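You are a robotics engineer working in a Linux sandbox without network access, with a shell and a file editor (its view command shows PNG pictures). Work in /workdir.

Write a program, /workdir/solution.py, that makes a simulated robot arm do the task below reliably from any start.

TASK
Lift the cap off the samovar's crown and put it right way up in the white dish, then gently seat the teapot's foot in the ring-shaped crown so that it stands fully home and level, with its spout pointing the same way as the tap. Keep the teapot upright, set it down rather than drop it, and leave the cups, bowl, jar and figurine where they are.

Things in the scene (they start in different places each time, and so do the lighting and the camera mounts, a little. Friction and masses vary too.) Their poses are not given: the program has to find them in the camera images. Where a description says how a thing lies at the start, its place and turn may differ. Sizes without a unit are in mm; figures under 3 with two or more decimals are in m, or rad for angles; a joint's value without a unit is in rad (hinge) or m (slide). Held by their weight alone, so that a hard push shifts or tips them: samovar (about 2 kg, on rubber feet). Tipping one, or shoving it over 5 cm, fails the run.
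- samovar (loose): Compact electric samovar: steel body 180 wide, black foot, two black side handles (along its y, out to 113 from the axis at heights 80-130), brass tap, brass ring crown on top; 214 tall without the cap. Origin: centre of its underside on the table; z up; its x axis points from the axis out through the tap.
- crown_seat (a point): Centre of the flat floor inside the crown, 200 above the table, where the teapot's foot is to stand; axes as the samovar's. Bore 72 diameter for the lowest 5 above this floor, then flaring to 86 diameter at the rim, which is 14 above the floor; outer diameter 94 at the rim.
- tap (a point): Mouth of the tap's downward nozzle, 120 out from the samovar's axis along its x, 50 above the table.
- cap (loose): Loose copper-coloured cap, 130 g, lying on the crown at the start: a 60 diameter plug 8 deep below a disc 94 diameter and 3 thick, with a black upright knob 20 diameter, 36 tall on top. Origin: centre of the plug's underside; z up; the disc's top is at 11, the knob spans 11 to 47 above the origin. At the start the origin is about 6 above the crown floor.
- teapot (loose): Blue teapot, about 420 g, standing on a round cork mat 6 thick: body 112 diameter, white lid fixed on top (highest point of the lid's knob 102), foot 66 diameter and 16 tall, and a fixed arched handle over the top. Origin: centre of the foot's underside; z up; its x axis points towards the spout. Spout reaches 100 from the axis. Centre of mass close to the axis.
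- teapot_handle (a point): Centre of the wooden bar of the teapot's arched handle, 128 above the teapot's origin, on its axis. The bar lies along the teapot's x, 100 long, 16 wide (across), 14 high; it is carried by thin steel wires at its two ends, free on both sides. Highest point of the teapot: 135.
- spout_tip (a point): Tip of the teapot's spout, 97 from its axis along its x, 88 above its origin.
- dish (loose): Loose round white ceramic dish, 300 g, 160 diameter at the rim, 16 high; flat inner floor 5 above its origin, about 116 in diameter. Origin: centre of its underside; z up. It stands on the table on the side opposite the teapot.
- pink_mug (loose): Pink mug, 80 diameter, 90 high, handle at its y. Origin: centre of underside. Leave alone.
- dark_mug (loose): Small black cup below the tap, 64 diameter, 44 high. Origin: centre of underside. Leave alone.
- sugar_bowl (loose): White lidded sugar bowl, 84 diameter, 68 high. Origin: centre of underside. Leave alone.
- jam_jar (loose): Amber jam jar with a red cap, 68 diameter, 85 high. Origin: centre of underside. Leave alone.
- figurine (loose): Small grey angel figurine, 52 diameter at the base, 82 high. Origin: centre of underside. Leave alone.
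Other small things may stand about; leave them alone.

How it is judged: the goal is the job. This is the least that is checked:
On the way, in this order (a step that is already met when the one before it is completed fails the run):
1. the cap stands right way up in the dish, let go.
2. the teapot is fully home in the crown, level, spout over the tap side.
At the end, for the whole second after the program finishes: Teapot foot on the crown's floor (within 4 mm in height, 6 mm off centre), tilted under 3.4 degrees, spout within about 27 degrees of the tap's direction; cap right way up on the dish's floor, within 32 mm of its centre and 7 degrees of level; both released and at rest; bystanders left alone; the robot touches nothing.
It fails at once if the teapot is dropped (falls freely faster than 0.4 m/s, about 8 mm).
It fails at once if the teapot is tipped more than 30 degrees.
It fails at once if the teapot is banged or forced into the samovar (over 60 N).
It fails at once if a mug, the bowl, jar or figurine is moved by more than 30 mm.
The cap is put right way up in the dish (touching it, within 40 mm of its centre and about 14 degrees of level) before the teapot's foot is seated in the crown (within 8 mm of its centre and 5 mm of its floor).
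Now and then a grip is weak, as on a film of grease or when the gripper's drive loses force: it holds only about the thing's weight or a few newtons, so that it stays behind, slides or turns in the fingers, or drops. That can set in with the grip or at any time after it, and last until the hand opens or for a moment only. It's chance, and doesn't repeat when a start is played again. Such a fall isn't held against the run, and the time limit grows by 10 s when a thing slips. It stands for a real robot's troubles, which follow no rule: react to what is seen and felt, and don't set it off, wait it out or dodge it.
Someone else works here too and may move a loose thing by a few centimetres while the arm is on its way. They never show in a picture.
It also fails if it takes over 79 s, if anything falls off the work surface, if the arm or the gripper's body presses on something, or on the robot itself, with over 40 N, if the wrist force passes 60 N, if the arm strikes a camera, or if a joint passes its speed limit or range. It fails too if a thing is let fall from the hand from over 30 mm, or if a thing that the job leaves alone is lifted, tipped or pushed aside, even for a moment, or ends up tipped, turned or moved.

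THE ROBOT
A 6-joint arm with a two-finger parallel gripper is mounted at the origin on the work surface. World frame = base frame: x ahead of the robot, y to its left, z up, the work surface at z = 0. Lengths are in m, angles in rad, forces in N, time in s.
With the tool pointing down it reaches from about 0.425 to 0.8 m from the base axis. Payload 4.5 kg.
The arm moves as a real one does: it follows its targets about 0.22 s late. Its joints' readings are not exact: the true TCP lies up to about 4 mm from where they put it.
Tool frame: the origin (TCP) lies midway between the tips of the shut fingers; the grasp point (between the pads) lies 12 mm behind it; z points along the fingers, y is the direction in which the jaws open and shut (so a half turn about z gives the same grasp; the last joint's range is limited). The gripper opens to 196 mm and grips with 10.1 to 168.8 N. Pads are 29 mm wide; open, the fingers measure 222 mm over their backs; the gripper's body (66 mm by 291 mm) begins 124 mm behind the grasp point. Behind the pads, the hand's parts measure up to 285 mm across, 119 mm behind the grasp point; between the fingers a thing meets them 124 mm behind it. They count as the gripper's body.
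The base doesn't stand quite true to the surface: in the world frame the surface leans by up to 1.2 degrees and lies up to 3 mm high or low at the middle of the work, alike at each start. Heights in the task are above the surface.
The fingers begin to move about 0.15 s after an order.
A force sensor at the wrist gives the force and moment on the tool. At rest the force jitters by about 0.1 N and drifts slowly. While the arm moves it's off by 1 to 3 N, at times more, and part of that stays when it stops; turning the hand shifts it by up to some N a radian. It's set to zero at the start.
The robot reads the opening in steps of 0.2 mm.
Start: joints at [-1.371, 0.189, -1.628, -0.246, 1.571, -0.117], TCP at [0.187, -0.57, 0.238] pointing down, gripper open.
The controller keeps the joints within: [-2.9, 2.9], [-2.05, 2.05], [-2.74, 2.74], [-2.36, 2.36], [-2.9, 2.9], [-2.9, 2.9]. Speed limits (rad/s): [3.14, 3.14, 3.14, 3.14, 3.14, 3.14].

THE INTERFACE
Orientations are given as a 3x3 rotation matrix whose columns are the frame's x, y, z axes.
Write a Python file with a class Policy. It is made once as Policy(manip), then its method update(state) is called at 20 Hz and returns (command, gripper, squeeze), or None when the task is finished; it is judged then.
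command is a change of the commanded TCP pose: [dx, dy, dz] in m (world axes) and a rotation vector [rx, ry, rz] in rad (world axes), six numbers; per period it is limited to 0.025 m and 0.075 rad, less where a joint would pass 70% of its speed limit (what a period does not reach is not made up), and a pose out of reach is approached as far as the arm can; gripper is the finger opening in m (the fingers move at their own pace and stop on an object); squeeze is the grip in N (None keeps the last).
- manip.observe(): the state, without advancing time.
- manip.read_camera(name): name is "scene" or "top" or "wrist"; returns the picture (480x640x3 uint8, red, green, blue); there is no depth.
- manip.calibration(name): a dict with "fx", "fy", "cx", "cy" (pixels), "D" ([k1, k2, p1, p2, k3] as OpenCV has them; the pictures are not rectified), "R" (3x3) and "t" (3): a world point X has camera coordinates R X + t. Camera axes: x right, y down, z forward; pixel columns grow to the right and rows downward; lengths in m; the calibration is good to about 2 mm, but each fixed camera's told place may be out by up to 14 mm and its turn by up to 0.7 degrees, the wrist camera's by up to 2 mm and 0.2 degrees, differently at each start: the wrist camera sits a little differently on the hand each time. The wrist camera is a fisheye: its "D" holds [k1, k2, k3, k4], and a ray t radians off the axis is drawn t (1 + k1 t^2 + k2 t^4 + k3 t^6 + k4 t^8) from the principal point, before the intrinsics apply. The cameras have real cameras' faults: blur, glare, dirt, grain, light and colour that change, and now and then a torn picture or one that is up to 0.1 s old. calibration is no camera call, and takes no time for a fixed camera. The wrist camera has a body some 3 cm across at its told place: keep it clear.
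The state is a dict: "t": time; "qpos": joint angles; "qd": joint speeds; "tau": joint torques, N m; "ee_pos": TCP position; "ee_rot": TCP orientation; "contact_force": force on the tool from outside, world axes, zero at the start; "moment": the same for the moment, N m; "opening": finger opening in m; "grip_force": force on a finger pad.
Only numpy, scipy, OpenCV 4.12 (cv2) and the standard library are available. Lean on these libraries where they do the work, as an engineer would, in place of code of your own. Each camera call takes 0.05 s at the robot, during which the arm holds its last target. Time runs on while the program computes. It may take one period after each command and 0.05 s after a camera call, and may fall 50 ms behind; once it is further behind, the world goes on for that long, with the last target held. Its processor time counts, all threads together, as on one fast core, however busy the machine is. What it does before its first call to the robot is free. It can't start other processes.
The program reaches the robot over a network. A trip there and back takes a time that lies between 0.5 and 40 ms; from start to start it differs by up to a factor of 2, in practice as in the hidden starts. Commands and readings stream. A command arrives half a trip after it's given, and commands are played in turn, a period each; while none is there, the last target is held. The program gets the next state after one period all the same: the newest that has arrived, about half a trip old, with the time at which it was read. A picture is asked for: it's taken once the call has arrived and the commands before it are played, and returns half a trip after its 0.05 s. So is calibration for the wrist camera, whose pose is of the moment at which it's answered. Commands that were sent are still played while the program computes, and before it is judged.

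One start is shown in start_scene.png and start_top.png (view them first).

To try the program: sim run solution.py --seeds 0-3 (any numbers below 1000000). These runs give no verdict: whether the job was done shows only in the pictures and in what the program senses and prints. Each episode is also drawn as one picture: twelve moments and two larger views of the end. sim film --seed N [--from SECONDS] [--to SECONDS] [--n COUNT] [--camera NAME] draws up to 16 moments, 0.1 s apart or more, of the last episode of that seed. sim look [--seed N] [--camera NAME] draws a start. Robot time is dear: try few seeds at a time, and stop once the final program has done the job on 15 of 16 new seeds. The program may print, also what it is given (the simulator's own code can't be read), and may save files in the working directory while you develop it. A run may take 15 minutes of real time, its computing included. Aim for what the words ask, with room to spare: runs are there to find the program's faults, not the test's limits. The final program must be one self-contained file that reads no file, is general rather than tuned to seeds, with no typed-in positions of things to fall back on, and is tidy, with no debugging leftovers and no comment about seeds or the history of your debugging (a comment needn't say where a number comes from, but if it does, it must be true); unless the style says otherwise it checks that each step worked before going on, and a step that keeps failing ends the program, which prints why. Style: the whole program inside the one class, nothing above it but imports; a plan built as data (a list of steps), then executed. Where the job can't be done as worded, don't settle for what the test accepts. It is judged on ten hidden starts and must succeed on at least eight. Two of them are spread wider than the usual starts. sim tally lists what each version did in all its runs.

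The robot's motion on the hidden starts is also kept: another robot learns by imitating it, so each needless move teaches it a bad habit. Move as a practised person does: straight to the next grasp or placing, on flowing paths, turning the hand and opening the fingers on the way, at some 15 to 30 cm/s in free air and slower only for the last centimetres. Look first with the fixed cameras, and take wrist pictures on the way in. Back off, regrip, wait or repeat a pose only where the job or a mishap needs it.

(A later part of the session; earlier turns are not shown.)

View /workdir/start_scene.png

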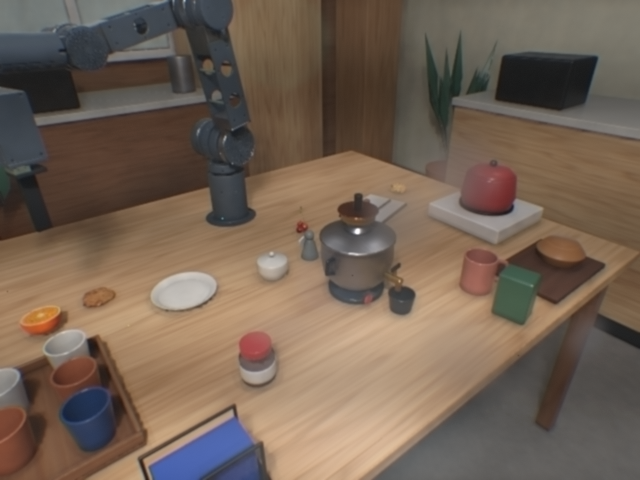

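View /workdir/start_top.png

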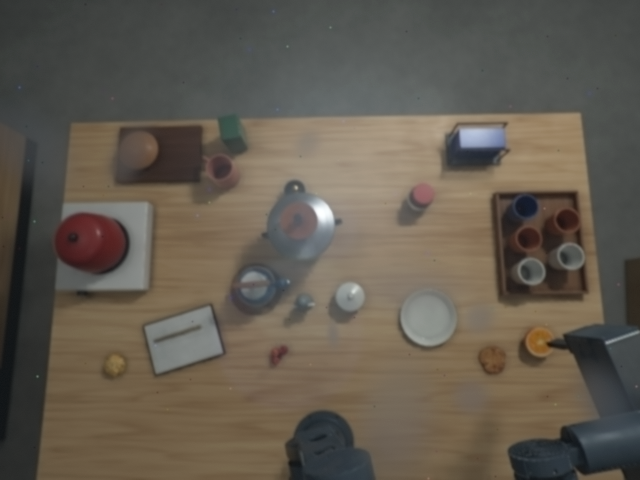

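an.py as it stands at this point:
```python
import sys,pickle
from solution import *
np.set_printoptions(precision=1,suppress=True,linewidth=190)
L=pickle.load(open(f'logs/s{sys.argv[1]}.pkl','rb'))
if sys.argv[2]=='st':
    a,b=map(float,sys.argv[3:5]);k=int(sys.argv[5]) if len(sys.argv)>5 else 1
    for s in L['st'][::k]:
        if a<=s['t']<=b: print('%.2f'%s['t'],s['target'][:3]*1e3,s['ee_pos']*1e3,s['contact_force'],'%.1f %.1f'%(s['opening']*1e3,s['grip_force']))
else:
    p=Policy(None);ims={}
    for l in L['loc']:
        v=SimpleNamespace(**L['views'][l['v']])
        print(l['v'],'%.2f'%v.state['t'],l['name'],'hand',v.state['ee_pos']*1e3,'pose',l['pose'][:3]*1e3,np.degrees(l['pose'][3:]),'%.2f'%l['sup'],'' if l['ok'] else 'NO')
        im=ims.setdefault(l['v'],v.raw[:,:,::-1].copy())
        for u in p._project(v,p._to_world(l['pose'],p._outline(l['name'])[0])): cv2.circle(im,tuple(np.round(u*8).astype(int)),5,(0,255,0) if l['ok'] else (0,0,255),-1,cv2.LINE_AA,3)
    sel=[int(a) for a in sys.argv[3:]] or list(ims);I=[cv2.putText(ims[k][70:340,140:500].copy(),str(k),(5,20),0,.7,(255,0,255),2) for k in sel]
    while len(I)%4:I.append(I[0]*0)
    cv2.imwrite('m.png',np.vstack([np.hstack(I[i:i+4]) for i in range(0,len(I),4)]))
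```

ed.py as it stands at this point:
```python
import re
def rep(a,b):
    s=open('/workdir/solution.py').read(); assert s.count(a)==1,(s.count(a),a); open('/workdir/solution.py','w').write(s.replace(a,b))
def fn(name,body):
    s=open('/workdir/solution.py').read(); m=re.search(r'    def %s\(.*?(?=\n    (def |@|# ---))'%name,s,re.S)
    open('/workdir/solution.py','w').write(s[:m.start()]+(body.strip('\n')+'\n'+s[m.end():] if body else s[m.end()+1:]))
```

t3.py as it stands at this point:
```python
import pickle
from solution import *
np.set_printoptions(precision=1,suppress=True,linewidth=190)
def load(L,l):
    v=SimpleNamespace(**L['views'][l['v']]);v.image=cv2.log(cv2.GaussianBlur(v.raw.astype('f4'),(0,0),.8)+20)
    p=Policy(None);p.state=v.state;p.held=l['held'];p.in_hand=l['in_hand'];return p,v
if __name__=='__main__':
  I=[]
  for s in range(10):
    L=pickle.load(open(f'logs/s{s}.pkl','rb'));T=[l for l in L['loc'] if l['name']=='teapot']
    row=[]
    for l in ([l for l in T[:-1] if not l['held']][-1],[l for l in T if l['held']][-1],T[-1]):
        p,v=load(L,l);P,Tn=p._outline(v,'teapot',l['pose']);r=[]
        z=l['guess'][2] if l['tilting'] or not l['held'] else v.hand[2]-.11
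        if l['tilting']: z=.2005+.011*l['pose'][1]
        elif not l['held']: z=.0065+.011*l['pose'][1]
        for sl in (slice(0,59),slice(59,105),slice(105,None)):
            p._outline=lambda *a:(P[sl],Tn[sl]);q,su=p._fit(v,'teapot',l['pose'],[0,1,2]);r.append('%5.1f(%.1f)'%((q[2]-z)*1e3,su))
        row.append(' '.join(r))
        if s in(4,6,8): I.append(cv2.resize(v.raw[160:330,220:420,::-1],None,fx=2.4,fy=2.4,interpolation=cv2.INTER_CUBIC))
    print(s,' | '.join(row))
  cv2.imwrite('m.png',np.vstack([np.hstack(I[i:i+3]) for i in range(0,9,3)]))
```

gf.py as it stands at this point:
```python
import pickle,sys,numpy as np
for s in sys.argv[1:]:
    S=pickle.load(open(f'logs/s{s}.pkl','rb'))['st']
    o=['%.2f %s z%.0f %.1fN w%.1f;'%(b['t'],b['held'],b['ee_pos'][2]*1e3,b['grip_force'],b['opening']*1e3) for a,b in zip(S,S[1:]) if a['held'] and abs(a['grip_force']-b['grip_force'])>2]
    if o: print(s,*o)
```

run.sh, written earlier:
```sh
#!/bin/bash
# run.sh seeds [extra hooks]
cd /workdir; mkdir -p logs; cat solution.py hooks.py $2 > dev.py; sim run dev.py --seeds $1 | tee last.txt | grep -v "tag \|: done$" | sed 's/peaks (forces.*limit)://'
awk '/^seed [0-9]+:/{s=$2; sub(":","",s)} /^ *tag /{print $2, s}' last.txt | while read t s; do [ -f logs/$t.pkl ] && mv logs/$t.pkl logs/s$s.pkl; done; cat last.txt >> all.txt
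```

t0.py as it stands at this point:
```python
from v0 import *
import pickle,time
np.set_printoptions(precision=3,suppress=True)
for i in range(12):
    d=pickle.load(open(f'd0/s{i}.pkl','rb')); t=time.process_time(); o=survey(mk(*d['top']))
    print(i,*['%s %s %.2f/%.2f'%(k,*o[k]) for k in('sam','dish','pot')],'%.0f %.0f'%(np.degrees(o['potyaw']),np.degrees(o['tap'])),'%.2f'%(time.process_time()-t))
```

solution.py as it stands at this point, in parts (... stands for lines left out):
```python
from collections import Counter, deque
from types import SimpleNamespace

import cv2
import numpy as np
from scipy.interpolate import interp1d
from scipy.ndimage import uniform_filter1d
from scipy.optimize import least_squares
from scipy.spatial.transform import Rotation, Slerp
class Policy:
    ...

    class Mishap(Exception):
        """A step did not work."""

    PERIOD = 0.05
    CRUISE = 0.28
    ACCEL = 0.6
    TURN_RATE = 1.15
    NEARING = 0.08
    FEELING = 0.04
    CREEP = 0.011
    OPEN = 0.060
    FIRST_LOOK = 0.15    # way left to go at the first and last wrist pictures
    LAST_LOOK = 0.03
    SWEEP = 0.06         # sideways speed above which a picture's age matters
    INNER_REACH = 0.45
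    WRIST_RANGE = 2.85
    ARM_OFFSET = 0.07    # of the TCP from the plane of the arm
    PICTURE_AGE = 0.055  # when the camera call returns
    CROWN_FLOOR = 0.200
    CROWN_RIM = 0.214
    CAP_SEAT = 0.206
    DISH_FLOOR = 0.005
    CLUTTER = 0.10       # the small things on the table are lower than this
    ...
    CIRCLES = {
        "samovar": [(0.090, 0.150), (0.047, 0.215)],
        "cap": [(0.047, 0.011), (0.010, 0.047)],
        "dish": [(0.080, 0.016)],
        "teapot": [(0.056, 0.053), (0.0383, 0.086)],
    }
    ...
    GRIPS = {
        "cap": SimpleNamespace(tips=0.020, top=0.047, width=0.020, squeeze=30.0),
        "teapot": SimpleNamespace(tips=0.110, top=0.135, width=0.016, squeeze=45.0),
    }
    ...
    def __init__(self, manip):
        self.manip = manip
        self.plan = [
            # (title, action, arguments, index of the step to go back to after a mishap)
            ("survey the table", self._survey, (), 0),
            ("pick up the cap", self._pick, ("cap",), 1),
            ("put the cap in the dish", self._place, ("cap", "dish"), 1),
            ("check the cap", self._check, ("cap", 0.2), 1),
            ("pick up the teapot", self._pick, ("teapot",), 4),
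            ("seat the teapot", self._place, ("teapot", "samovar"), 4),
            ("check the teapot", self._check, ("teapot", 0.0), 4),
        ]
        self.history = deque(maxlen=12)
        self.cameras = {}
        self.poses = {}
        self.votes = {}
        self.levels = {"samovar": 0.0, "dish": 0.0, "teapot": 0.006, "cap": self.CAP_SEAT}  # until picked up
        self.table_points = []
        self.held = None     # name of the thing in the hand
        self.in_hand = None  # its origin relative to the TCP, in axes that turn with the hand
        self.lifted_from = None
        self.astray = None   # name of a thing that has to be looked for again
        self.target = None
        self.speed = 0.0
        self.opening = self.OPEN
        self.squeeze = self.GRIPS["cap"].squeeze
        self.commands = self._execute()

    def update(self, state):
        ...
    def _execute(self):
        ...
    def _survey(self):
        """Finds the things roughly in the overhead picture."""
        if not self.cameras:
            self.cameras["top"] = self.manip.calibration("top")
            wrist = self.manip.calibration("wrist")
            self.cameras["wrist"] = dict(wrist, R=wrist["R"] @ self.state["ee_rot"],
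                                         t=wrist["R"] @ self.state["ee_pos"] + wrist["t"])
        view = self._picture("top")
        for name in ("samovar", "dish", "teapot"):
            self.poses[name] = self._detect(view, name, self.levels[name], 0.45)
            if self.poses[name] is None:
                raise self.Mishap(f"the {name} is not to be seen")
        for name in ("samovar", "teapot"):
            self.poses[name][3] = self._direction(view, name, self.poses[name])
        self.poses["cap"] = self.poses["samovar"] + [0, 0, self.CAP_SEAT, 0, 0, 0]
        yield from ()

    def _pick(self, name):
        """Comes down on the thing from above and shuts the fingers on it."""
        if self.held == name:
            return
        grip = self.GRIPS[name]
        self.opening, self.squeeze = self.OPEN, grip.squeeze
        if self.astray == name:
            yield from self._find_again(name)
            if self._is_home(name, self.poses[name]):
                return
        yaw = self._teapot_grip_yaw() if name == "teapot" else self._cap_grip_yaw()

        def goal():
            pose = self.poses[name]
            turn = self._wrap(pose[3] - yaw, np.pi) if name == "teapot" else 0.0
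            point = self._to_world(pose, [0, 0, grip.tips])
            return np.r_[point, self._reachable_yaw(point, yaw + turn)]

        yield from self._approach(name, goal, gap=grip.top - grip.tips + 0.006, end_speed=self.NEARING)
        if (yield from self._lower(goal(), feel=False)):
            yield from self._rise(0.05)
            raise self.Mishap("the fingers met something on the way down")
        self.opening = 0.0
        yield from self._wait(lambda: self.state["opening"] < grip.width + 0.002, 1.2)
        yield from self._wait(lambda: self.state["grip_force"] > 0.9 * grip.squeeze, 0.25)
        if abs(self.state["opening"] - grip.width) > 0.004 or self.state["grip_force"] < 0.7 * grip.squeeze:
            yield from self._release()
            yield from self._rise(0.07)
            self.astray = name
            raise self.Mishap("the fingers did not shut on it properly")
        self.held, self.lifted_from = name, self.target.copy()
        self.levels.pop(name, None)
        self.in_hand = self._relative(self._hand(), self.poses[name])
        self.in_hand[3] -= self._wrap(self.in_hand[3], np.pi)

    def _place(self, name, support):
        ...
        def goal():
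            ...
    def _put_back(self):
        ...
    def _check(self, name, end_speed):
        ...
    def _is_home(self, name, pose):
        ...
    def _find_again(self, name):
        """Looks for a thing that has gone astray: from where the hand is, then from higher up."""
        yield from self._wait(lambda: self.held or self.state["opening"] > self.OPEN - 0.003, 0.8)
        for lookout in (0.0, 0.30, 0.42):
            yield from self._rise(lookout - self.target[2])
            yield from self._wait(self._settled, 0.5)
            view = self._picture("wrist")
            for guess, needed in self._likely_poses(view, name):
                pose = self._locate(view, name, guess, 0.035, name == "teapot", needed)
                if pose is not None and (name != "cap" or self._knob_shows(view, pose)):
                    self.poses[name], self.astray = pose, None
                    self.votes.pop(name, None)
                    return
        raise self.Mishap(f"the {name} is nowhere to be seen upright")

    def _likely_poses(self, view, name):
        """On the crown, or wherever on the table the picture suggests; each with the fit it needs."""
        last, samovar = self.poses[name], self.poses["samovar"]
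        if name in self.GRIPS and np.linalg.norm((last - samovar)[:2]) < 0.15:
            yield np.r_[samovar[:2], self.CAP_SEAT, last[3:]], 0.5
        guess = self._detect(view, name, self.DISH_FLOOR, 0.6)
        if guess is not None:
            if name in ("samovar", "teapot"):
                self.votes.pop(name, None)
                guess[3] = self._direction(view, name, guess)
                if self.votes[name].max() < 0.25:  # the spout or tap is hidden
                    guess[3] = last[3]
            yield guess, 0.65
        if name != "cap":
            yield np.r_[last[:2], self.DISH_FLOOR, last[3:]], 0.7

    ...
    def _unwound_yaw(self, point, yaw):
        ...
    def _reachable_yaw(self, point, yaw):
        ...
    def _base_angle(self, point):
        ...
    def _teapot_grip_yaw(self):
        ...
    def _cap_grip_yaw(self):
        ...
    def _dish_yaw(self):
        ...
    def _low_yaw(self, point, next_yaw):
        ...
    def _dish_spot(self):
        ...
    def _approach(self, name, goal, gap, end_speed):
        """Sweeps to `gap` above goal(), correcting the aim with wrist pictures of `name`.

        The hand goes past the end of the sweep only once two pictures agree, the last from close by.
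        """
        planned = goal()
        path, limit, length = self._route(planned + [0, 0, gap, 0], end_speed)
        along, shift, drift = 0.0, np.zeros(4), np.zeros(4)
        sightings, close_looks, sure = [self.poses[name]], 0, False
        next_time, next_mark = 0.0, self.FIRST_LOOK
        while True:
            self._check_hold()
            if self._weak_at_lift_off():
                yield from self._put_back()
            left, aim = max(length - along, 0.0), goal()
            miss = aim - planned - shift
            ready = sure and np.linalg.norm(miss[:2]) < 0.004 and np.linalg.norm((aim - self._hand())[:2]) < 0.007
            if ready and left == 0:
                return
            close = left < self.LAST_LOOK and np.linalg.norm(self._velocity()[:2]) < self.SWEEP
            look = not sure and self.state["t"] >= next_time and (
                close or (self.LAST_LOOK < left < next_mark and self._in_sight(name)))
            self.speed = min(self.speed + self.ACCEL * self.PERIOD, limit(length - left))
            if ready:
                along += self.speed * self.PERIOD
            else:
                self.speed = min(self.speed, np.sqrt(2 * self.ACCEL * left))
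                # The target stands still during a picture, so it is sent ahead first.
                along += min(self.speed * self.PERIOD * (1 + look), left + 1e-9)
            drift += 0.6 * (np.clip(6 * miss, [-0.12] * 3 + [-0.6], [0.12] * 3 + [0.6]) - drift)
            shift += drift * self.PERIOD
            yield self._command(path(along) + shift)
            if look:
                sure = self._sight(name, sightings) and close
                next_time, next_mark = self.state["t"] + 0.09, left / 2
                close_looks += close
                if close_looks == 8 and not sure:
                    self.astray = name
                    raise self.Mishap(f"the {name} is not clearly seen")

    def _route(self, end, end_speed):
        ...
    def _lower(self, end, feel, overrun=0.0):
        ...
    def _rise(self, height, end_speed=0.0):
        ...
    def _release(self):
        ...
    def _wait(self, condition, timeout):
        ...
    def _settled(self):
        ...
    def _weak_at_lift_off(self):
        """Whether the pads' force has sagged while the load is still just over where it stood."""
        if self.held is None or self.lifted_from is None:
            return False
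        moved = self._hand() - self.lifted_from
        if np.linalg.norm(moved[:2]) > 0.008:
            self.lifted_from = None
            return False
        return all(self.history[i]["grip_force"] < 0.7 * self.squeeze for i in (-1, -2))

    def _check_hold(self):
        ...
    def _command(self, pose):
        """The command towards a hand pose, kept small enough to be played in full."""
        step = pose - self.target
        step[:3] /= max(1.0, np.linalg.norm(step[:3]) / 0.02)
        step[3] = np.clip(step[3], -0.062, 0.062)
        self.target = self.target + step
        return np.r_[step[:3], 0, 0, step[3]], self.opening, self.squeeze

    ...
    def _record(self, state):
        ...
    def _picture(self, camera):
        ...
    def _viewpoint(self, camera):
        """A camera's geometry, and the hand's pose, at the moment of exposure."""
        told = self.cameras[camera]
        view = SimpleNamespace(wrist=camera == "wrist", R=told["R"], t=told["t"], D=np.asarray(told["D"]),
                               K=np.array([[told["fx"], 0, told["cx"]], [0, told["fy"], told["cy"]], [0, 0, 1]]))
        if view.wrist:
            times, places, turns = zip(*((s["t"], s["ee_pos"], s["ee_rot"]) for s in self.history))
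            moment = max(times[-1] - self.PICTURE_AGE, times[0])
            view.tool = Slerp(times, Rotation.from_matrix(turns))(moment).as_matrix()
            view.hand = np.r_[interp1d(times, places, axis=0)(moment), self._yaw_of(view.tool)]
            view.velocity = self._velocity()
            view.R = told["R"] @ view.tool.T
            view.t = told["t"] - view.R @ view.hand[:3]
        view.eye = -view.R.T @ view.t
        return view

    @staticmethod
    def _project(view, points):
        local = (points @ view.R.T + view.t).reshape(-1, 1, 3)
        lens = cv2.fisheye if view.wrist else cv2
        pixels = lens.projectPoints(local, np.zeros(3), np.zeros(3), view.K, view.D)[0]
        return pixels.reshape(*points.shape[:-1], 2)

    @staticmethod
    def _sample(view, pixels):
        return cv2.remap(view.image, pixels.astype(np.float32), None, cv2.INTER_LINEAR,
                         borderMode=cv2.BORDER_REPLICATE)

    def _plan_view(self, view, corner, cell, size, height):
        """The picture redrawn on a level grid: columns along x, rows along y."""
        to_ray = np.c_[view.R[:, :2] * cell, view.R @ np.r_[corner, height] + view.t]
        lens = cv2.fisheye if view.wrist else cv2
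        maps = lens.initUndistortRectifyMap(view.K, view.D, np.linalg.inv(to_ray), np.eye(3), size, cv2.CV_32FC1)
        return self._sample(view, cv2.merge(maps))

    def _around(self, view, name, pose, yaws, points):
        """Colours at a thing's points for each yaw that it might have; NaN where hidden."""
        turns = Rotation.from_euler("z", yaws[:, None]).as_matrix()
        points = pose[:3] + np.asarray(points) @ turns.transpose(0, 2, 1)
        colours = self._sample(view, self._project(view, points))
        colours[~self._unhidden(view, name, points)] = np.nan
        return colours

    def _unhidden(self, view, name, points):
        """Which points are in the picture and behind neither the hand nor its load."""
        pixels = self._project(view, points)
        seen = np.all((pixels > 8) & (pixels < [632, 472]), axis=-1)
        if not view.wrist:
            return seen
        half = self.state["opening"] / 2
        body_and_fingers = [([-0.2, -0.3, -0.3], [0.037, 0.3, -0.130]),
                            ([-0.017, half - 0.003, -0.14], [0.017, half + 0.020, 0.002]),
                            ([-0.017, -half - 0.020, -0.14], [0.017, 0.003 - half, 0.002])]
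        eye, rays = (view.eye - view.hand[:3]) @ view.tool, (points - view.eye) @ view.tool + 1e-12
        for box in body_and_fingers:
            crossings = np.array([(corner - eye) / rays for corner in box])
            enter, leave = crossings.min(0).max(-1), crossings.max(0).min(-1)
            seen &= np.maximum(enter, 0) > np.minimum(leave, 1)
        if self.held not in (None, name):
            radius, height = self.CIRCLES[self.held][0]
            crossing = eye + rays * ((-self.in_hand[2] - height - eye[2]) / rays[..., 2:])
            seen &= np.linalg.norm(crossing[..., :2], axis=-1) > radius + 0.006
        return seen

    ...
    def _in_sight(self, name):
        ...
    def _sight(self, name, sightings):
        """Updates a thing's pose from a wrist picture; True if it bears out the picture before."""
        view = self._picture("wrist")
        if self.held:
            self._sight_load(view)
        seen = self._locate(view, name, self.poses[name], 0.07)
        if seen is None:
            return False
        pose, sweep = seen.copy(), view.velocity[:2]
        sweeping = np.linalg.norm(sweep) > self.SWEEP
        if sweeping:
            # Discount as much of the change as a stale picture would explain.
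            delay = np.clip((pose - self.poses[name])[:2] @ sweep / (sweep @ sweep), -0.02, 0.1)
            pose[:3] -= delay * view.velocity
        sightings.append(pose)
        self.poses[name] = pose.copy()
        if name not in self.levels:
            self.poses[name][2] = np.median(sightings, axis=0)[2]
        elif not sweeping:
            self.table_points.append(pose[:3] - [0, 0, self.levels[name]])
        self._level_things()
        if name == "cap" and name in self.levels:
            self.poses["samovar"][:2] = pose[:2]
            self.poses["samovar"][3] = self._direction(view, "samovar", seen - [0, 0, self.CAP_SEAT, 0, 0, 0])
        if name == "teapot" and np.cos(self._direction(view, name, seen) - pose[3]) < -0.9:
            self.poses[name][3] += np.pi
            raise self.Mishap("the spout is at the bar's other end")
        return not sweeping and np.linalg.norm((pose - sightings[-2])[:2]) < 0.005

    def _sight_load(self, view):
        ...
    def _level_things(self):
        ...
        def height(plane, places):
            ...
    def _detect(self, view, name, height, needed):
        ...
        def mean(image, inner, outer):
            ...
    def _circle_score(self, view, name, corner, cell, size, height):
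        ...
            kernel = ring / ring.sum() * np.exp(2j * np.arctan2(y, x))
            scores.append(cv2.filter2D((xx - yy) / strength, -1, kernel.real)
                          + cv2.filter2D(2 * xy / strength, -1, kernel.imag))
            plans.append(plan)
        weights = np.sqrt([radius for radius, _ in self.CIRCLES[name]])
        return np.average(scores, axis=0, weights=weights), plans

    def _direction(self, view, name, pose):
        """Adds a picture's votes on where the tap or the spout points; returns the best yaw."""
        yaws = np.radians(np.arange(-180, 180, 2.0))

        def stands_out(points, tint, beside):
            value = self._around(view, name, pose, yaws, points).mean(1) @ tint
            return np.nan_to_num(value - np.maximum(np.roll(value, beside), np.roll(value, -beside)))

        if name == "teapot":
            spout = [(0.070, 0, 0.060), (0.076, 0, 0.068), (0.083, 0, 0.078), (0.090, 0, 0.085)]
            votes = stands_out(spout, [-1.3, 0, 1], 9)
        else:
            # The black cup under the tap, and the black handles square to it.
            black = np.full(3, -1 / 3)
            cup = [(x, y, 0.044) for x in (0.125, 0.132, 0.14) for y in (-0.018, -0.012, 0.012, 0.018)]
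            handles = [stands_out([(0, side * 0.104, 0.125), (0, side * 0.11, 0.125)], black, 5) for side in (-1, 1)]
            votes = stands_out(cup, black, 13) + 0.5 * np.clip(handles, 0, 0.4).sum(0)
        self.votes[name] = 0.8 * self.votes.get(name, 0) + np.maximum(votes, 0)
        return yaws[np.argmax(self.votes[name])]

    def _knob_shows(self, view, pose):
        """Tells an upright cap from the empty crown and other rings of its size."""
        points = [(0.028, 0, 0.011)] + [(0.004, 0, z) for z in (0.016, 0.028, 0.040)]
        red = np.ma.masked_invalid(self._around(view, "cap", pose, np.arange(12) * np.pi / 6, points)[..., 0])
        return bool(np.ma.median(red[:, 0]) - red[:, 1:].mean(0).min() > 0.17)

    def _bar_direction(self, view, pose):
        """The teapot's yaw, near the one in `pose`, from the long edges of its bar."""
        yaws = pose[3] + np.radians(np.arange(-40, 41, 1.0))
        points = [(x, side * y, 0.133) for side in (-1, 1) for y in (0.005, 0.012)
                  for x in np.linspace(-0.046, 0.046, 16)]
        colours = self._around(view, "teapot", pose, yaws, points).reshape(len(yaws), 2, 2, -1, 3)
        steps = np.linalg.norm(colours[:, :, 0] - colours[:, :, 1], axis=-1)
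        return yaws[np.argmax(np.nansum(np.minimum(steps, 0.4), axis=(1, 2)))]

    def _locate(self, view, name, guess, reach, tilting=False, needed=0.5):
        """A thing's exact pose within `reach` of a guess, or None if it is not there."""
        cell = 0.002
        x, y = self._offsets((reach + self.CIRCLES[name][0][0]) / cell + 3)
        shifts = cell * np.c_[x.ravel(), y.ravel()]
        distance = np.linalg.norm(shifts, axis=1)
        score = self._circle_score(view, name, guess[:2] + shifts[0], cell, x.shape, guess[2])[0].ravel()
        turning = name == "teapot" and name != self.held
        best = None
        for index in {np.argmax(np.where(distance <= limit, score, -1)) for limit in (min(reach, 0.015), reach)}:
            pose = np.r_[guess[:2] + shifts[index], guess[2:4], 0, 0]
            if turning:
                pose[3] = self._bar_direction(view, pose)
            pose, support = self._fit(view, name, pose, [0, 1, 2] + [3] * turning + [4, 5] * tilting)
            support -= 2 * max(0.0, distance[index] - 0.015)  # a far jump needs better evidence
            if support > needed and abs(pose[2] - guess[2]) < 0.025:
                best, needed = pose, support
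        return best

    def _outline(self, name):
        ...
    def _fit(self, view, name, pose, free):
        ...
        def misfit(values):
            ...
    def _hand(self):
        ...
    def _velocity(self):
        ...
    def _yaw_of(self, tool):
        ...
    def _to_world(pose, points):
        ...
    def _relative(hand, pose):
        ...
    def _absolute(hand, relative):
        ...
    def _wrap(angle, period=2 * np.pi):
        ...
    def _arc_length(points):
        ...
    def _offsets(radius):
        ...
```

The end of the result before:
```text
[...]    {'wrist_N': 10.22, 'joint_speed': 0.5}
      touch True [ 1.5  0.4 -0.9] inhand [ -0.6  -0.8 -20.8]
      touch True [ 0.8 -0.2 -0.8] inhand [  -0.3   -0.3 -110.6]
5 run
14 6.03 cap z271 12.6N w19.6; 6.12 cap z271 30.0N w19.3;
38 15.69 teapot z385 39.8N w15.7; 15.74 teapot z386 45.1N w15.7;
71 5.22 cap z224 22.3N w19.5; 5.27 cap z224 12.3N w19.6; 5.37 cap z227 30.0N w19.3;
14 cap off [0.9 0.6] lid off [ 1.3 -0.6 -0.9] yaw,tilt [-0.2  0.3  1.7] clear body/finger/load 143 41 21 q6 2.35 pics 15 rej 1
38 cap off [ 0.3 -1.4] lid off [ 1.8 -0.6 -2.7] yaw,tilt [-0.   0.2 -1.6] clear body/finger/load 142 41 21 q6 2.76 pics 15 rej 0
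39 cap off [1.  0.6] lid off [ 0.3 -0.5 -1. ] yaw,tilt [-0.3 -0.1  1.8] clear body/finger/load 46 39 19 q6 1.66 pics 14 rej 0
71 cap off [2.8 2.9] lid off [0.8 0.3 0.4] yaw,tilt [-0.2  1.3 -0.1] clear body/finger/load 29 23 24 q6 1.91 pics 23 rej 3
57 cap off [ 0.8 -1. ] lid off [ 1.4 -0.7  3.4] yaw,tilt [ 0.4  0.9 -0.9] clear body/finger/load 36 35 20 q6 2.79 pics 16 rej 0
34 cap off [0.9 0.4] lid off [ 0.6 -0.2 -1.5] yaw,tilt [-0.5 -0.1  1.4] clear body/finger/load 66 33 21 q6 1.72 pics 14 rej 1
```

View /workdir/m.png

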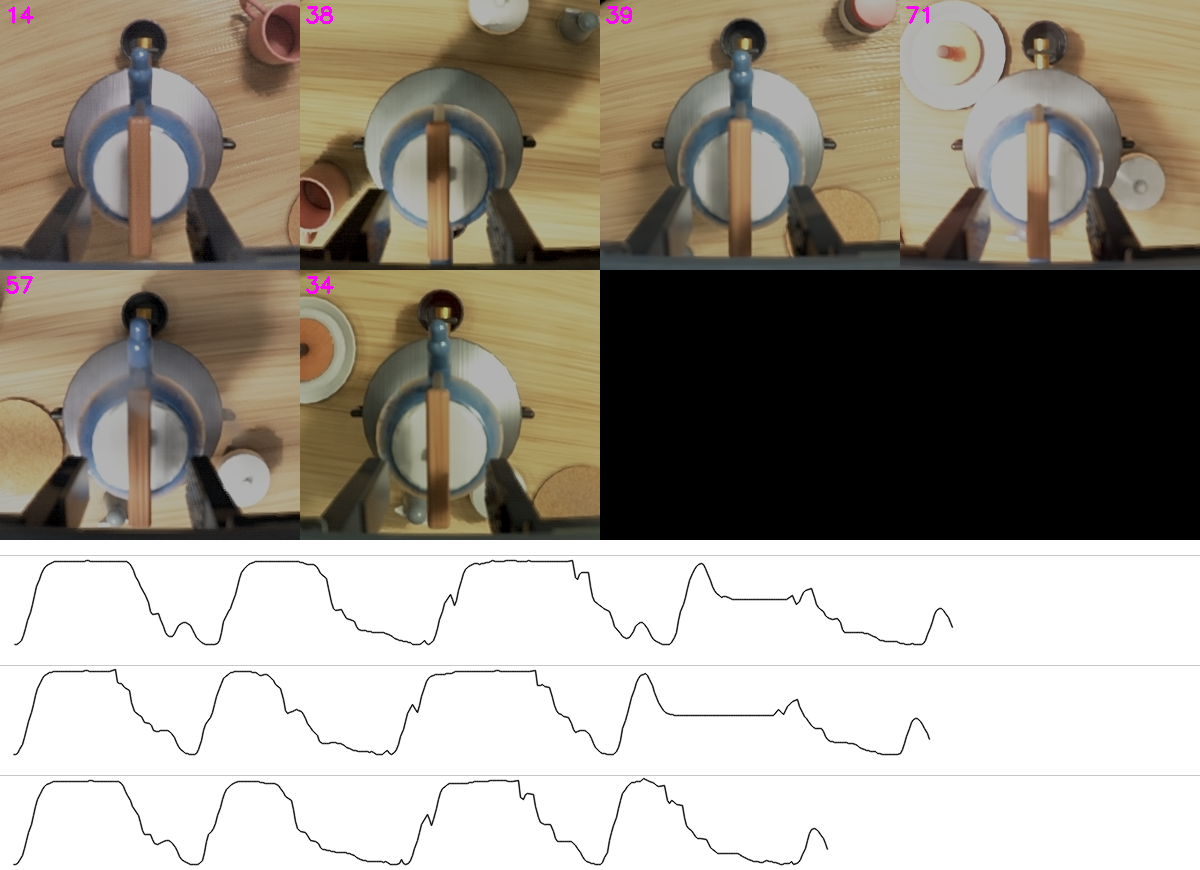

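```bash
cd /workdir; python3 an.py 71 v 3 4 5 6 15 16 17 19| grep -v "dish\|samovar"; python3 - <<'E'
import pickle,cv2,numpy as np
L=pickle.load(open('logs/s71.pkl','rb'));m=cv2.imread('m.png')
a=cv2.resize(L['views'][0]['raw'][250:340,380:500,::-1],None,fx=6,fy=6,interpolation=cv2.INTER_CUBIC)
b=cv2.resize(L['views'][-1]['raw'][170:350,200:440,::-1],None,fx=3,fy=3,interpolation=cv2.INTER_CUBIC)
cv2.imwrite('m.png',np.vstack([m,np.hstack([a,b])]))
E
```

View /workdir/m.png

```text
1 3.63 cap hand [479.4  86.  276.2] pose [494.   83.8 201.4] [8. 0. 0.] 0.75 
2 3.87 cap hand [482.2  86.8 261.7] pose [494.1  83.6 203.1] [8. 0. 0.] 0.82 
3 7.40 cap hand [494.3  83.4 264.2] pose [493.2  82.8 205.8] [8. 0. 0.] 0.82 
4 8.19 cap hand [494.3  83.4 298.1] pose [493.9  83.2 204.1] [8. 0. 0.] 0.86 
5 9.45 cap hand [494.1  83.4 418.4] pose [493.6  82.4 209.7] [8. 0. 0.] 0.89 
5 9.45 cap hand [494.1  83.4 418.4] pose [609.4  88.3  10.6] [0. 0. 0.] 0.53 NO
6 9.67 cap hand [494.   83.4 419.8] pose [493.7  82.5 209.2] [8. 0. 0.] 0.88 
6 9.67 cap hand [494.   83.4 419.8] pose [609.6  88.5   6.3] [0. 0. 0.] 0.51 NO
7 9.82 cap hand [494.   83.4 420. ] pose [493.6  82.5 209.3] [8. 0. 0.] 0.89 
7 9.82 cap hand [494.   83.4 420. ] pose [607.9  88.3  11.3] [0. 0. 0.] 0.45 NO
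8 9.99 cap hand [494.1  83.4 420.1] pose [493.7  82.5 209. ] [8. 0. 0.] 0.92 
9 10.28 cap hand [494.5  83.5 415. ] pose [493.8  82.4 209.5] [8. 0. 0.] 0.92 
10 10.76 cap hand [495.1  83.1 347.7] pose [493.4  82.4 208.7] [8. 0. 0.] 0.82 
11 10.99 cap hand [494.5  82.8 307.4] pose [493.8  82.9 204.6] [8. 0. 0.] 0.85 
12 11.22 cap hand [493.9  82.7 281.4] pose [493.7  83.3 203.8] [8. 0. 0.] 0.79 
13 13.65 cap hand [559.8 248.7 165.5] pose [556.8 246.7 162.6] [88.6  0.   0. ] 0.93 
14 13.98 cap hand [571.1 244.7 109.7] pose [565.5 248.1  94.2] [88.6  0.   0. ] 0.71 
15 14.26 cap hand [587.1 236.1  80.7] pose [582.5 237.7  68.6] [88.6  0.   0. ] 0.78 
16 16.49 cap hand [593.6 233.7  63.5] pose [593.4 235.1   3.8] [88.6  0.   0. ] 0.86 
17 19.57 teapot hand [ 392.3 -317.2  200.3] pose [ 406.3 -336.2   15.2] [-117.6    0.     0. ] 0.87 
18 19.80 teapot hand [ 391.9 -327.4  168.6] pose [ 405.7 -337.7   12.2] [-117.9    0.     0. ] 0.79 
19 23.28 teapot hand [466.1 -52.9 390. ] pose [461.8 -68.9 276.5] [-162.7    0.     0. ] 0.60 
20 23.66 teapot hand [482.8  29.6 386.8] pose [479.   18.3 274.3] [-172.1    0.     0. ] 0.76 
21 24.19 teapot hand [493.2  80.5 361.2] pose [491.5  79.1 252.1] [-174.    0.    0.] 0.73 
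22 26.73 teapot hand [494.2  82.4 371. ] pose [493.5  84.5 202.2] [-174.2    1.3   -0.1] 0.79
```

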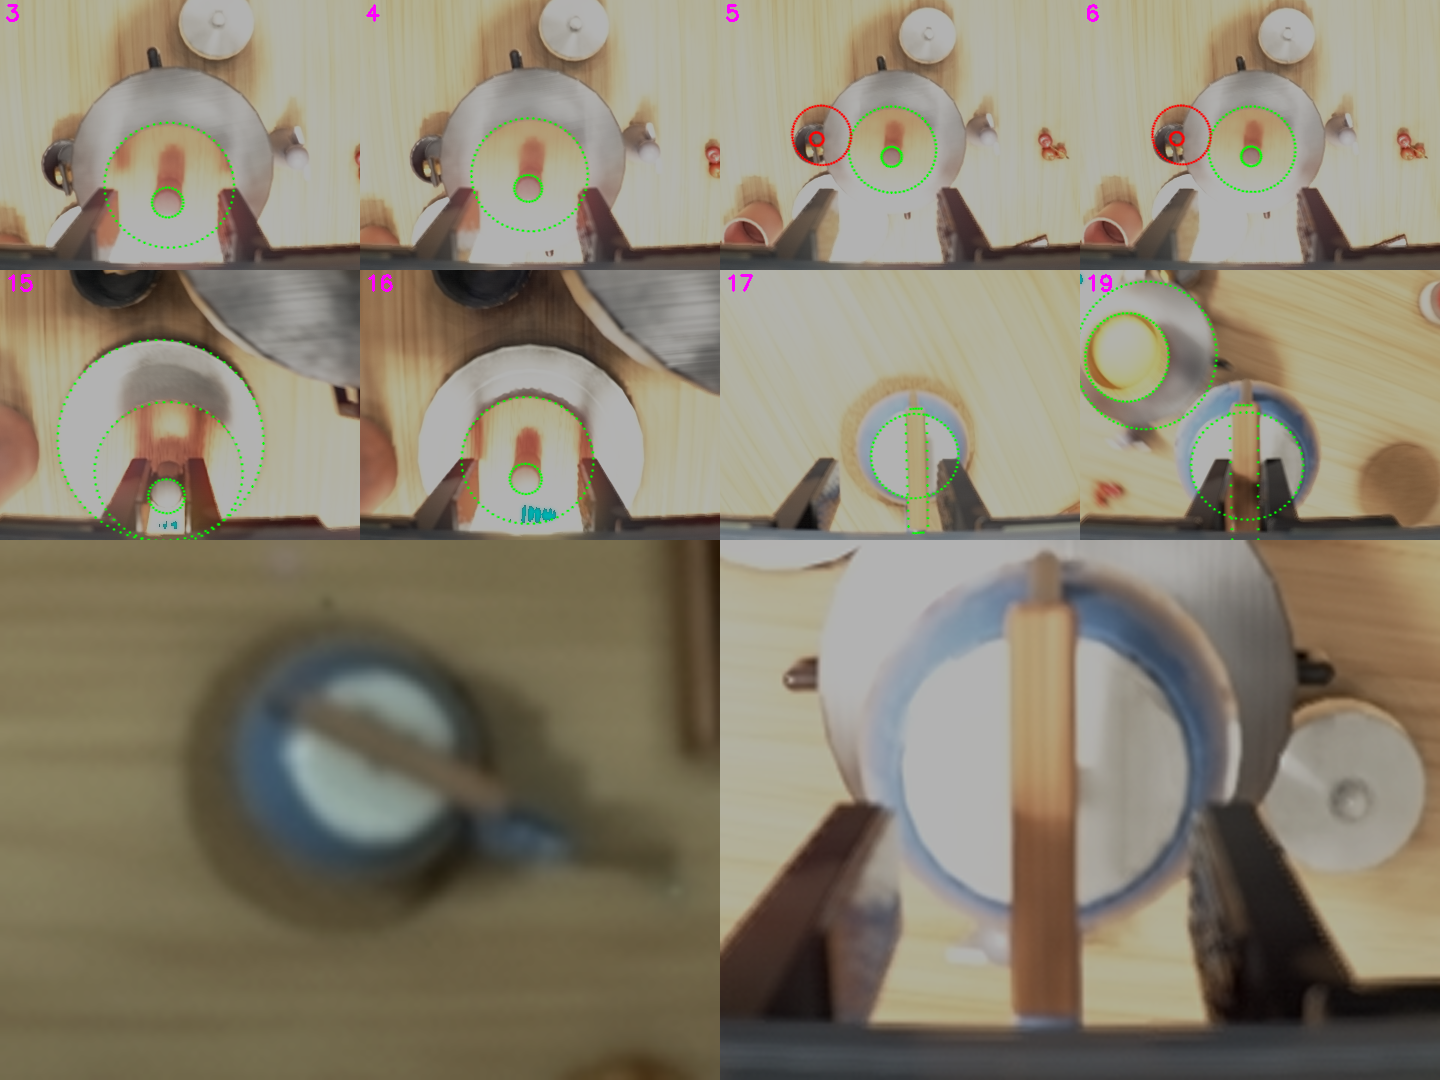

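```bash
cd /workdir; python3 - <<'E'
from ed import *
fn('_direction','''
    def _direction(self, view, name, pose):
        """Adds a picture's evidence of where the tap or spout points; each camera has one vote."""
        yaws = np.radians(np.arange(-180, 180, 2.0))

        def stands_out(points, tint, beside):
            value = self._around(view, name, pose, yaws, points).mean(1) @ tint
            return np.fmax(value - np.fmax(np.roll(value, beside), np.roll(value, -beside)), 0)

        if name == "teapot":
            spout = [(0.070, 0, 0.060), (0.076, 0, 0.068), (0.083, 0, 0.078), (0.090, 0, 0.085)]
            evidence = stands_out(spout, [-1.3, 0, 1], 9)
        else:
            # The black cup under the tap, and the black handles square to it.
            black = np.full(3, -1 / 3)
            cup = stands_out([(x, y, 0.040) for x in (0.128, 0.135, 0.142)
                              for y in (-0.018, -0.012, 0.012, 0.018)], black, 13)
            handles = [stands_out([(0, side * 0.104, 0.125), (0, side * 0.11, 0.125)], black, 5) for side in (-1, 1)]
            evidence = cup + 0.5 * np.minimum(handles, 0.4).sum(0)
        self.votes[name][view.camera].append(evidence)
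        return yaws[np.argmax(sum(np.mean(votes, axis=0) for votes in self.votes[name].values()))]
''')
rep('self.votes = {}','self.votes = defaultdict(lambda: defaultdict(list))')
rep('Counter, deque','Counter, defaultdict, deque')
rep('''        view = SimpleNamespace(wrist=camera == "wrist", R=told["R"], t=told["t"], D=np.asarray(told["D"]),''',
'''        view = SimpleNamespace(camera=camera, wrist=camera == "wrist", R=told["R"], t=told["t"], D=told["D"],''')
rep('''        colours[~self._unhidden(view, name, points)] = np.nan
''','''        colours[~self._unhidden(view, name, points)] = np.nan
        if name == "samovar":
            for radius, height in ((0.075, 0.07), (0.085, 0.11), (0.090, 0.15)):
                colours[self._behind_disc(view.eye, points, pose[:3] + [0, 0, height], radius)] = np.nan
''')
rep('''            crossing = eye + rays * ((-self.in_hand[2] - height - eye[2]) / rays[..., 2:])
            seen &= np.linalg.norm(crossing[..., :2], axis=-1) > radius + 0.006
''','''            centre = self._absolute(view.hand, self.in_hand)[:3] + [0, 0, height]
            seen &= ~self._behind_disc(view.eye, points, centre, radius + 0.006)
''')
rep('''    @staticmethod
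    def _wrap(''','''    @staticmethod
    def _behind_disc(eye, points, centre, radius):
        share = (centre[2] - eye[2]) / (points[..., 2:] - eye[2])
        return (share[..., 0] < 1) & (np.linalg.norm(eye + share * (points - eye) - centre, axis=-1) < radius)

    @staticmethod
    def _wrap(''')
rep('''        """Finds the things roughly in the overhead picture."""
        if not self.cameras:
            self.cameras["top"] = self.manip.calibration("top")
''','''        """Finds the things roughly from overhead; the scene camera helps with the tap's direction."""
        if not self.cameras:
            self.cameras = {camera: self.manip.calibration(camera) for camera in ("top", "scene")}
''')
rep('''        self.poses["cap"] = self.poses["samovar"] +''','''        view = self._picture("scene")
        samovar = self._locate(view, "samovar", self.poses["samovar"], 0.06, needed=0.4)
        if samovar is not None:
            self.poses["samovar"][3] = self._direction(view, "samovar", samovar)
        self.poses["cap"] = self.poses["samovar"] +''')
rep('[0, 1, 2] + [3] * turning','[0, 1] + [2] * view.wrist + [3] * turning')
rep('''            if name in ("samovar", "teapot"):
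                self.votes.pop(name, None)
                guess[3] = self._direction(view, name, guess)
                if self.votes[name].max() < 0.25:  # the spout or tap is hidden
                    guess[3] = last[3]
            yield guess, 0.65
''','''            guess[3] = last[3]
            yield guess, 0.65
''')
rep('''                    self.votes.pop(name, None)
                    return
''','''                    return
''')
rep('''        self.levels.pop(name, None)
''','''        self.levels.pop(name, None)
        self.votes.pop(name, None)
''')
rep('np.radians(np.arange(-40, 41, 1.0))','np.radians(np.arange(-80, 81, 1.5))')
rep('''        self.votes[name][view.camera].append(evidence)
        return yaws[np.argmax(sum(np.mean(votes, axis=0) for votes in self.votes[name].values()))]
''','''        self.votes[name][view.camera].append(evidence)
        total = sum(np.mean(votes, axis=0) for votes in self.votes[name].values())
        return yaws[total.argmax()] if total.max() > 0.2 or not view.wrist else pose[3]
''')
rep('''        red = np.ma.masked_invalid(self._around(view, "cap", pose, np.arange(12) * np.pi / 6, points)[..., 0])
        return bool(np.ma.median(red[:, 0]) - red[:, 1:].mean(0).min() > 0.17)''',
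'''        colours = np.ma.masked_invalid(self._around(view, "cap", pose, np.arange(12) * np.pi / 6, points))
        return bool((np.ma.median(colours[:, 0], axis=0) - colours[:, 1:].mean(0))[:, :2].max() > 0.17)''')
E
mkdir -p scenes; for s in $(seq 12 79); do f=$(sim look --seed $s --camera scene | awk '{print $2}'); mv $f scenes/$s.png; done
cat > t8.py <<'E'
from t3 import *
import glob
ds=[pickle.load(open(f'd0/s{i}.pkl','rb')) for i in range(12)]
nom={n:dict(ds[0][n][1],R=Rotation.from_matrix([d[n][1]['R'] for d in ds]).mean().as_matrix(),t=np.mean([d[n][1]['t'] for d in ds],0)) for n in('top','scene')}
ds+=[{n:(cv2.imread(f'{n}s/{i}.png')[:,:,::-1].copy(),nom[n]) for n in nom} for i in range(12,80)]
Y=np.arange(-180,180,2)
def d(v): return '%d:%.1f/%.1f'%(Y[v.argmax()],v.max(),v[abs((Y-Y[v.argmax()]+180)%360-180)>25].max())
o=[]
for i,D in enumerate(ds):
    p=Policy(SimpleNamespace(read_camera=lambda n:D[n][0],observe=lambda:{'t':0}));p.cameras={n:D[n][1] for n in nom};list(p._survey())
    V=[v[0] for v in p.votes['samovar'].values()];o.append('%d) '%i+' '.join(map(d,V+[sum(V)])))
for i in range(0,80,4):print(*o[i:i+4],sep=' | ')
T=[];F=[]
for f in glob.glob('logs/s*.pkl'):
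    L=pickle.load(open(f,'rb'))
    for l in L['loc']:
        if l['name']=='cap' and l['ok'] and not l['held']: p,v=load(L,l);T.append(p._knob_shows(v,l['pose']))
        if l['name']=='samovar' and l['ok'] and l['held']:
            p,v=load(L,l)
            if np.linalg.norm((l['pose'][:2]-v.hand[:2]))>.09: F.append(p._knob_shows(v,l['pose']+[0,0,.206,0,0,0]))
print(sum(T),len(T),sum(F),len(F))
E
python3 t8.py
```

```text
0) -8:0.3/0.2 -8:0.5/0.4 -8:0.7/0.4 | 1) 24:1.1/0.4 -150:0.6/0.5 24:1.5/0.8 | 2) 4:1.2/0.3 0:1.0/0.2 4:2.1/0.4 | 3) 4:1.1/0.4 -4:0.7/0.3 4:1.7/0.4
4) -22:1.2/0.3 -20:1.4/0.2 -22:2.7/0.3 | 5) -10:0.8/0.3 -12:1.4/0.9 -12:2.3/0.9 | 6) -8:1.4/0.4 -6:0.9/0.5 -6:2.3/0.6 | 7) -14:1.5/0.4 -12:0.5/0.4 -12:1.9/0.5
8) 16:1.2/0.2 16:0.7/0.2 16:1.9/0.4 | 9) 14:0.9/0.3 8:0.7/0.5 16:1.6/0.5 | 10) -18:1.2/0.3 -14:0.7/0.5 -18:1.8/0.8 | 11) -24:0.7/0.2 -22:1.7/0.3 -24:2.3/0.4
12) -16:1.0/0.4 -16:0.7/0.4 -16:1.7/0.6 | 13) -10:0.7/0.5 -12:0.9/0.3 -10:1.6/0.5 | 14) -18:0.9/0.3 -16:1.5/0.4 -16:2.3/0.6 | 15) -22:1.0/0.3 -22:1.0/0.3 -22:2.0/0.4
16) -8:1.0/0.3 -2:0.4/0.4 -8:1.3/0.5 | 17) -8:1.0/0.6 -6:0.6/0.5 -8:1.5/0.7 | 18) -24:1.1/0.2 -26:0.8/0.5 -24:1.8/0.5 | 19) -22:1.1/0.3 -22:0.9/0.4 -22:2.1/0.5
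20) 2:1.0/0.2 6:1.2/0.2 4:2.0/0.2 | 21) -16:0.9/0.5 -166:0.1/0.1 -16:1.0/0.5 | 22) -24:1.3/0.3 -26:1.0/0.8 -26:2.2/0.8 | 23) -20:1.0/0.4 -24:1.0/0.5 -22:2.0/0.5
24) 0:1.1/0.8 2:0.7/0.7 2:1.8/0.9 | 25) -6:0.5/0.2 -8:0.9/0.4 -8:1.4/0.4 | 26) 8:1.1/0.3 14:0.9/0.1 8:1.9/0.3 | 27) -10:1.1/0.4 -16:1.0/0.5 -10:1.8/0.5
28) -24:1.5/0.3 -22:1.3/0.4 -24:2.6/0.6 | 29) -10:0.9/0.3 84:0.4/0.4 -12:1.2/0.5 | 30) 6:1.1/0.5 -16:0.7/0.2 6:1.1/0.5 | 31) -2:1.1/0.2 -2:0.7/0.2 -2:1.8/0.3
32) -8:0.5/0.3 -6:1.1/0.4 -6:1.6/0.5 | 33) -14:1.3/0.6 -14:0.7/0.3 -14:2.0/0.8 | 34) 8:1.3/0.3 8:1.0/0.6 8:2.3/0.6 | 35) 20:1.2/0.3 20:0.8/0.5 20:2.1/0.7
36) -4:1.0/0.4 -20:0.5/0.2 -4:1.0/0.4 | 37) 12:0.4/0.2 6:0.9/0.7 6:1.2/0.7 | 38) -72:0.9/0.8 10:0.6/0.1 4:1.4/0.9 | 39) -10:1.0/0.2 -10:1.0/0.3 -10:2.0/0.4
40) -22:1.1/0.3 -24:1.1/0.4 -22:2.1/0.5 | 41) 16:0.5/0.3 18:0.8/0.4 18:1.3/0.6 | 42) 10:1.0/0.3 -14:0.9/0.6 10:1.0/0.9 | 43) 16:1.2/0.5 2:0.3/0.2 16:1.3/0.5
44) 26:1.2/0.3 -26:0.4/0.3 26:1.2/0.4 | 45) 16:1.3/0.3 12:0.9/0.2 16:2.0/0.5 | 46) 8:1.1/0.3 4:1.4/0.2 6:2.4/0.4 | 47) -18:0.7/0.3 -22:0.9/0.4 -18:1.5/0.5
48) -12:0.9/0.4 -20:0.8/0.6 -14:1.5/0.6 | 49) 6:1.2/0.2 -52:0.3/0.3 8:1.2/0.4 | 50) 24:1.3/0.4 24:0.9/0.4 24:2.2/0.6 | 51) -14:1.1/0.4 -10:0.5/0.4 -14:1.4/0.5
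52) -24:1.2/0.4 -26:1.3/0.5 -24:2.5/0.9 | 53) 24:0.7/0.4 26:0.9/0.3 24:1.6/0.5 | 54) 6:1.2/0.4 10:1.1/0.4 6:2.1/0.4 | 55) -14:0.9/0.3 -20:0.4/0.3 -16:1.3/0.4
56) 14:1.1/0.3 0:0.2/0.1 12:1.2/0.3 | 57) -8:0.8/0.6 -14:1.2/0.5 -12:1.8/0.7 | 58) 0:1.2/0.3 4:1.1/0.3 0:2.1/0.4 | 59) -4:0.5/0.1 -10:0.3/0.2 -4:0.7/0.2
60) -14:1.1/0.3 -20:0.7/0.5 -16:1.4/0.8 | 61) 12:1.2/0.4 8:0.6/0.3 12:1.8/0.4 | 62) -10:1.2/0.3 -10:0.9/0.2 -10:2.1/0.4 | 63) 4:1.3/0.3 -8:0.8/0.2 2:1.7/0.4
64) -8:1.0/0.5 -12:0.8/0.4 -8:1.7/0.6 | 65) 16:0.8/0.3 24:0.7/0.1 18:1.4/0.3 | 66) 6:1.3/0.5 4:1.1/0.6 6:2.5/0.7 | 67) 8:1.1/0.4 -32:0.3/0.2 8:1.1/0.4
68) 8:0.8/0.2 10:1.2/0.6 8:1.9/0.8 | 69) 12:1.1/0.4 4:0.6/0.6 12:1.4/0.9 | 70) 24:1.3/0.3 18:0.4/0.3 24:1.7/0.6 | 71) 8:0.9/0.5 4:1.2/0.3 8:2.0/0.7
72) -20:0.6/0.2 -20:0.6/0.2 -20:1.2/0.4 | 73) 24:0.9/0.4 28:0.2/0.1 24:1.0/0.5 | 74) 10:1.1/0.2 12:1.1/0.2 12:2.2/0.4 | 75) 10:1.0/0.5 14:0.3/0.3 10:1.3/0.5
76) -18:0.6/0.2 -16:0.8/0.3 -18:1.4/0.3 | 77) -10:1.1/0.4 -10:0.8/0.6 -10:1.9/0.8 | 78) 12:1.1/0.3 12:1.1/0.3 | 79) -24:1.6/0.4 -26:1.0/0.3 -24:2.6/0.5
107 107 0 19
```

```bash
cd /workdir; python3 - <<'E'
from ed import *
rep('''        self.votes.pop(name, None)
''','')
rep(' if total.max() > 0.2 or not view.wrist else pose[3]','')
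rep('''        if name == "cap" and name in self.levels:
''','''        if untouched and name == "cap":
''')
rep('if name == "teapot" and np.cos','if untouched and name == "teapot" and np.cos')
rep('''        if name not in self.levels:
''','''        untouched = name in self.levels
        if not untouched:
''')
rep('for i in (-1, -2))','for i in (-1, -2, -3))')
rep('TURN_RATE = 1.15','TURN_RATE = 1.25'); rep('-0.062, 0.062','-0.065, 0.065')
rep('sightings, close_looks, sure = [self.poses[name]], 0, False','sightings, sure = [self.poses[name]], False')
rep('next_time, next_mark = 0.0, self.FIRST_LOOK','next_time, next_mark, deadline = 0.0, self.FIRST_LOOK, np.inf')
rep('''                close_looks += close
                if close_looks == 8 and not sure:
                    self.astray = name
                    raise self.Mishap(f"the {name} is not clearly seen")
''','')
rep('''            if ready and left == 0:
                return
''','''            if left == 0:
                if ready:
                    return
                deadline = min(deadline, self.state["t"] + 2.0)
            if self.state["t"] > deadline:
                self.target, self.astray = self._hand(), None if sure else name
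                raise self.Mishap(f"the {name} is {'not reached' if sure else 'not clearly seen'}")
''')
E
cat > inj.py <<'E'

_Q=Policy
class Policy(_Q):
    n=0; dropped=False
    def _lower(s,goal,feel,overrun=0.):
        if feel and s.held=='teapot' and overrun>.01 and s.n<len(OFF):
            d=np.r_[OFF[s.n],0,0]; s.n+=1; goal=goal+d
            yield s._command(s.target+d)
            for _ in range(10): yield s._command(s.target)
        return (yield from super()._lower(goal,feel,overrun))
    def _check_hold(s):
        if DROP and s.held=='cap' and not s.dropped and np.linalg.norm(s._hand()[:2]-s.poses['samovar'][:2])>DROP:
            s.dropped=s.state['t']; s.opening=.026
        if s.dropped and s.opening==.026 and s.state['t']>s.dropped+.2: s.opening=0
        super()._check_hold()
E
(cat inj.py; echo "OFF=[(.007,.002)];DROP=.12") > i1.py; (cat inj.py; echo "OFF=[(.0,.014),(-.001,-.0075)];DROP=.17") > i2.py
./run.sh 20 i1.py; grep -q Traceback last.txt || ./run.sh 19 i2.py; python3 gf.py 20 19; python3 sm.py 20 19 2
```

```text
seed 20: ran (12.34 s, 0.96 s of it while the program computed)
   {'wrist_N': 3.07, 'joint_speed': 0.48}; upsets: ['dish was moved 26 mm at 6.4 s']
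    6.5 s: put the cap in the dish: the cap slipped out of the fingers
    9.5 s: pick up the cap: the cap is nowhere to be seen upright
    10.0 s: pick up the cap: the cap is nowhere to be seen upright
    10.5 s: pick up the cap: the cap is nowhere to be seen upright
    10.9 s: pick up the cap: the cap is nowhere to be seen upright
    Giving up: 'pick up the cap' keeps failing.
1 run
seed 19: ran (13.0 s, 0.98 s of it while the program computed)
   {'wrist_N': 3.12, 'joint_speed': 0.26}
    6.7 s: put the cap in the dish: the cap slipped out of the fingers
    10.1 s: pick up the cap: the cap is nowhere to be seen upright
    10.6 s: pick up the cap: the cap is nowhere to be seen upright
    11.1 s: pick up the cap: the cap is nowhere to be seen upright
    11.6 s: pick up the cap: the cap is nowhere to be seen upright
    Giving up: 'pick up the cap' keeps failing.
1 run
20 6.18 cap z270 0.0N w21.0;
19 6.28 cap z202 9.0N w19.6; 6.33 cap z191 0.0N w23.6;
20 cap off [110.1 180. ] lid off [ -20.6 -135.8 -194.6] yaw,tilt [36.2  0.   0. ] clear body/finger/load 144 42 22 q6 1.53 pics 18 rej 10
19 cap off [194.8  29.3] lid off [ 185.8 -201.8 -187.3] yaw,tilt [-66.5   0.    0. ] clear body/finger/load 124 47 27 q6 1.21 pics 18 rej 10
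2 cap off [0.9 1.5] lid off [ 1.4 -1.  -0.6] yaw,tilt [-0.2  0.3  1. ] clear body/finger/load 50 36 20 q6 2.85 pics 18 rej 0
```

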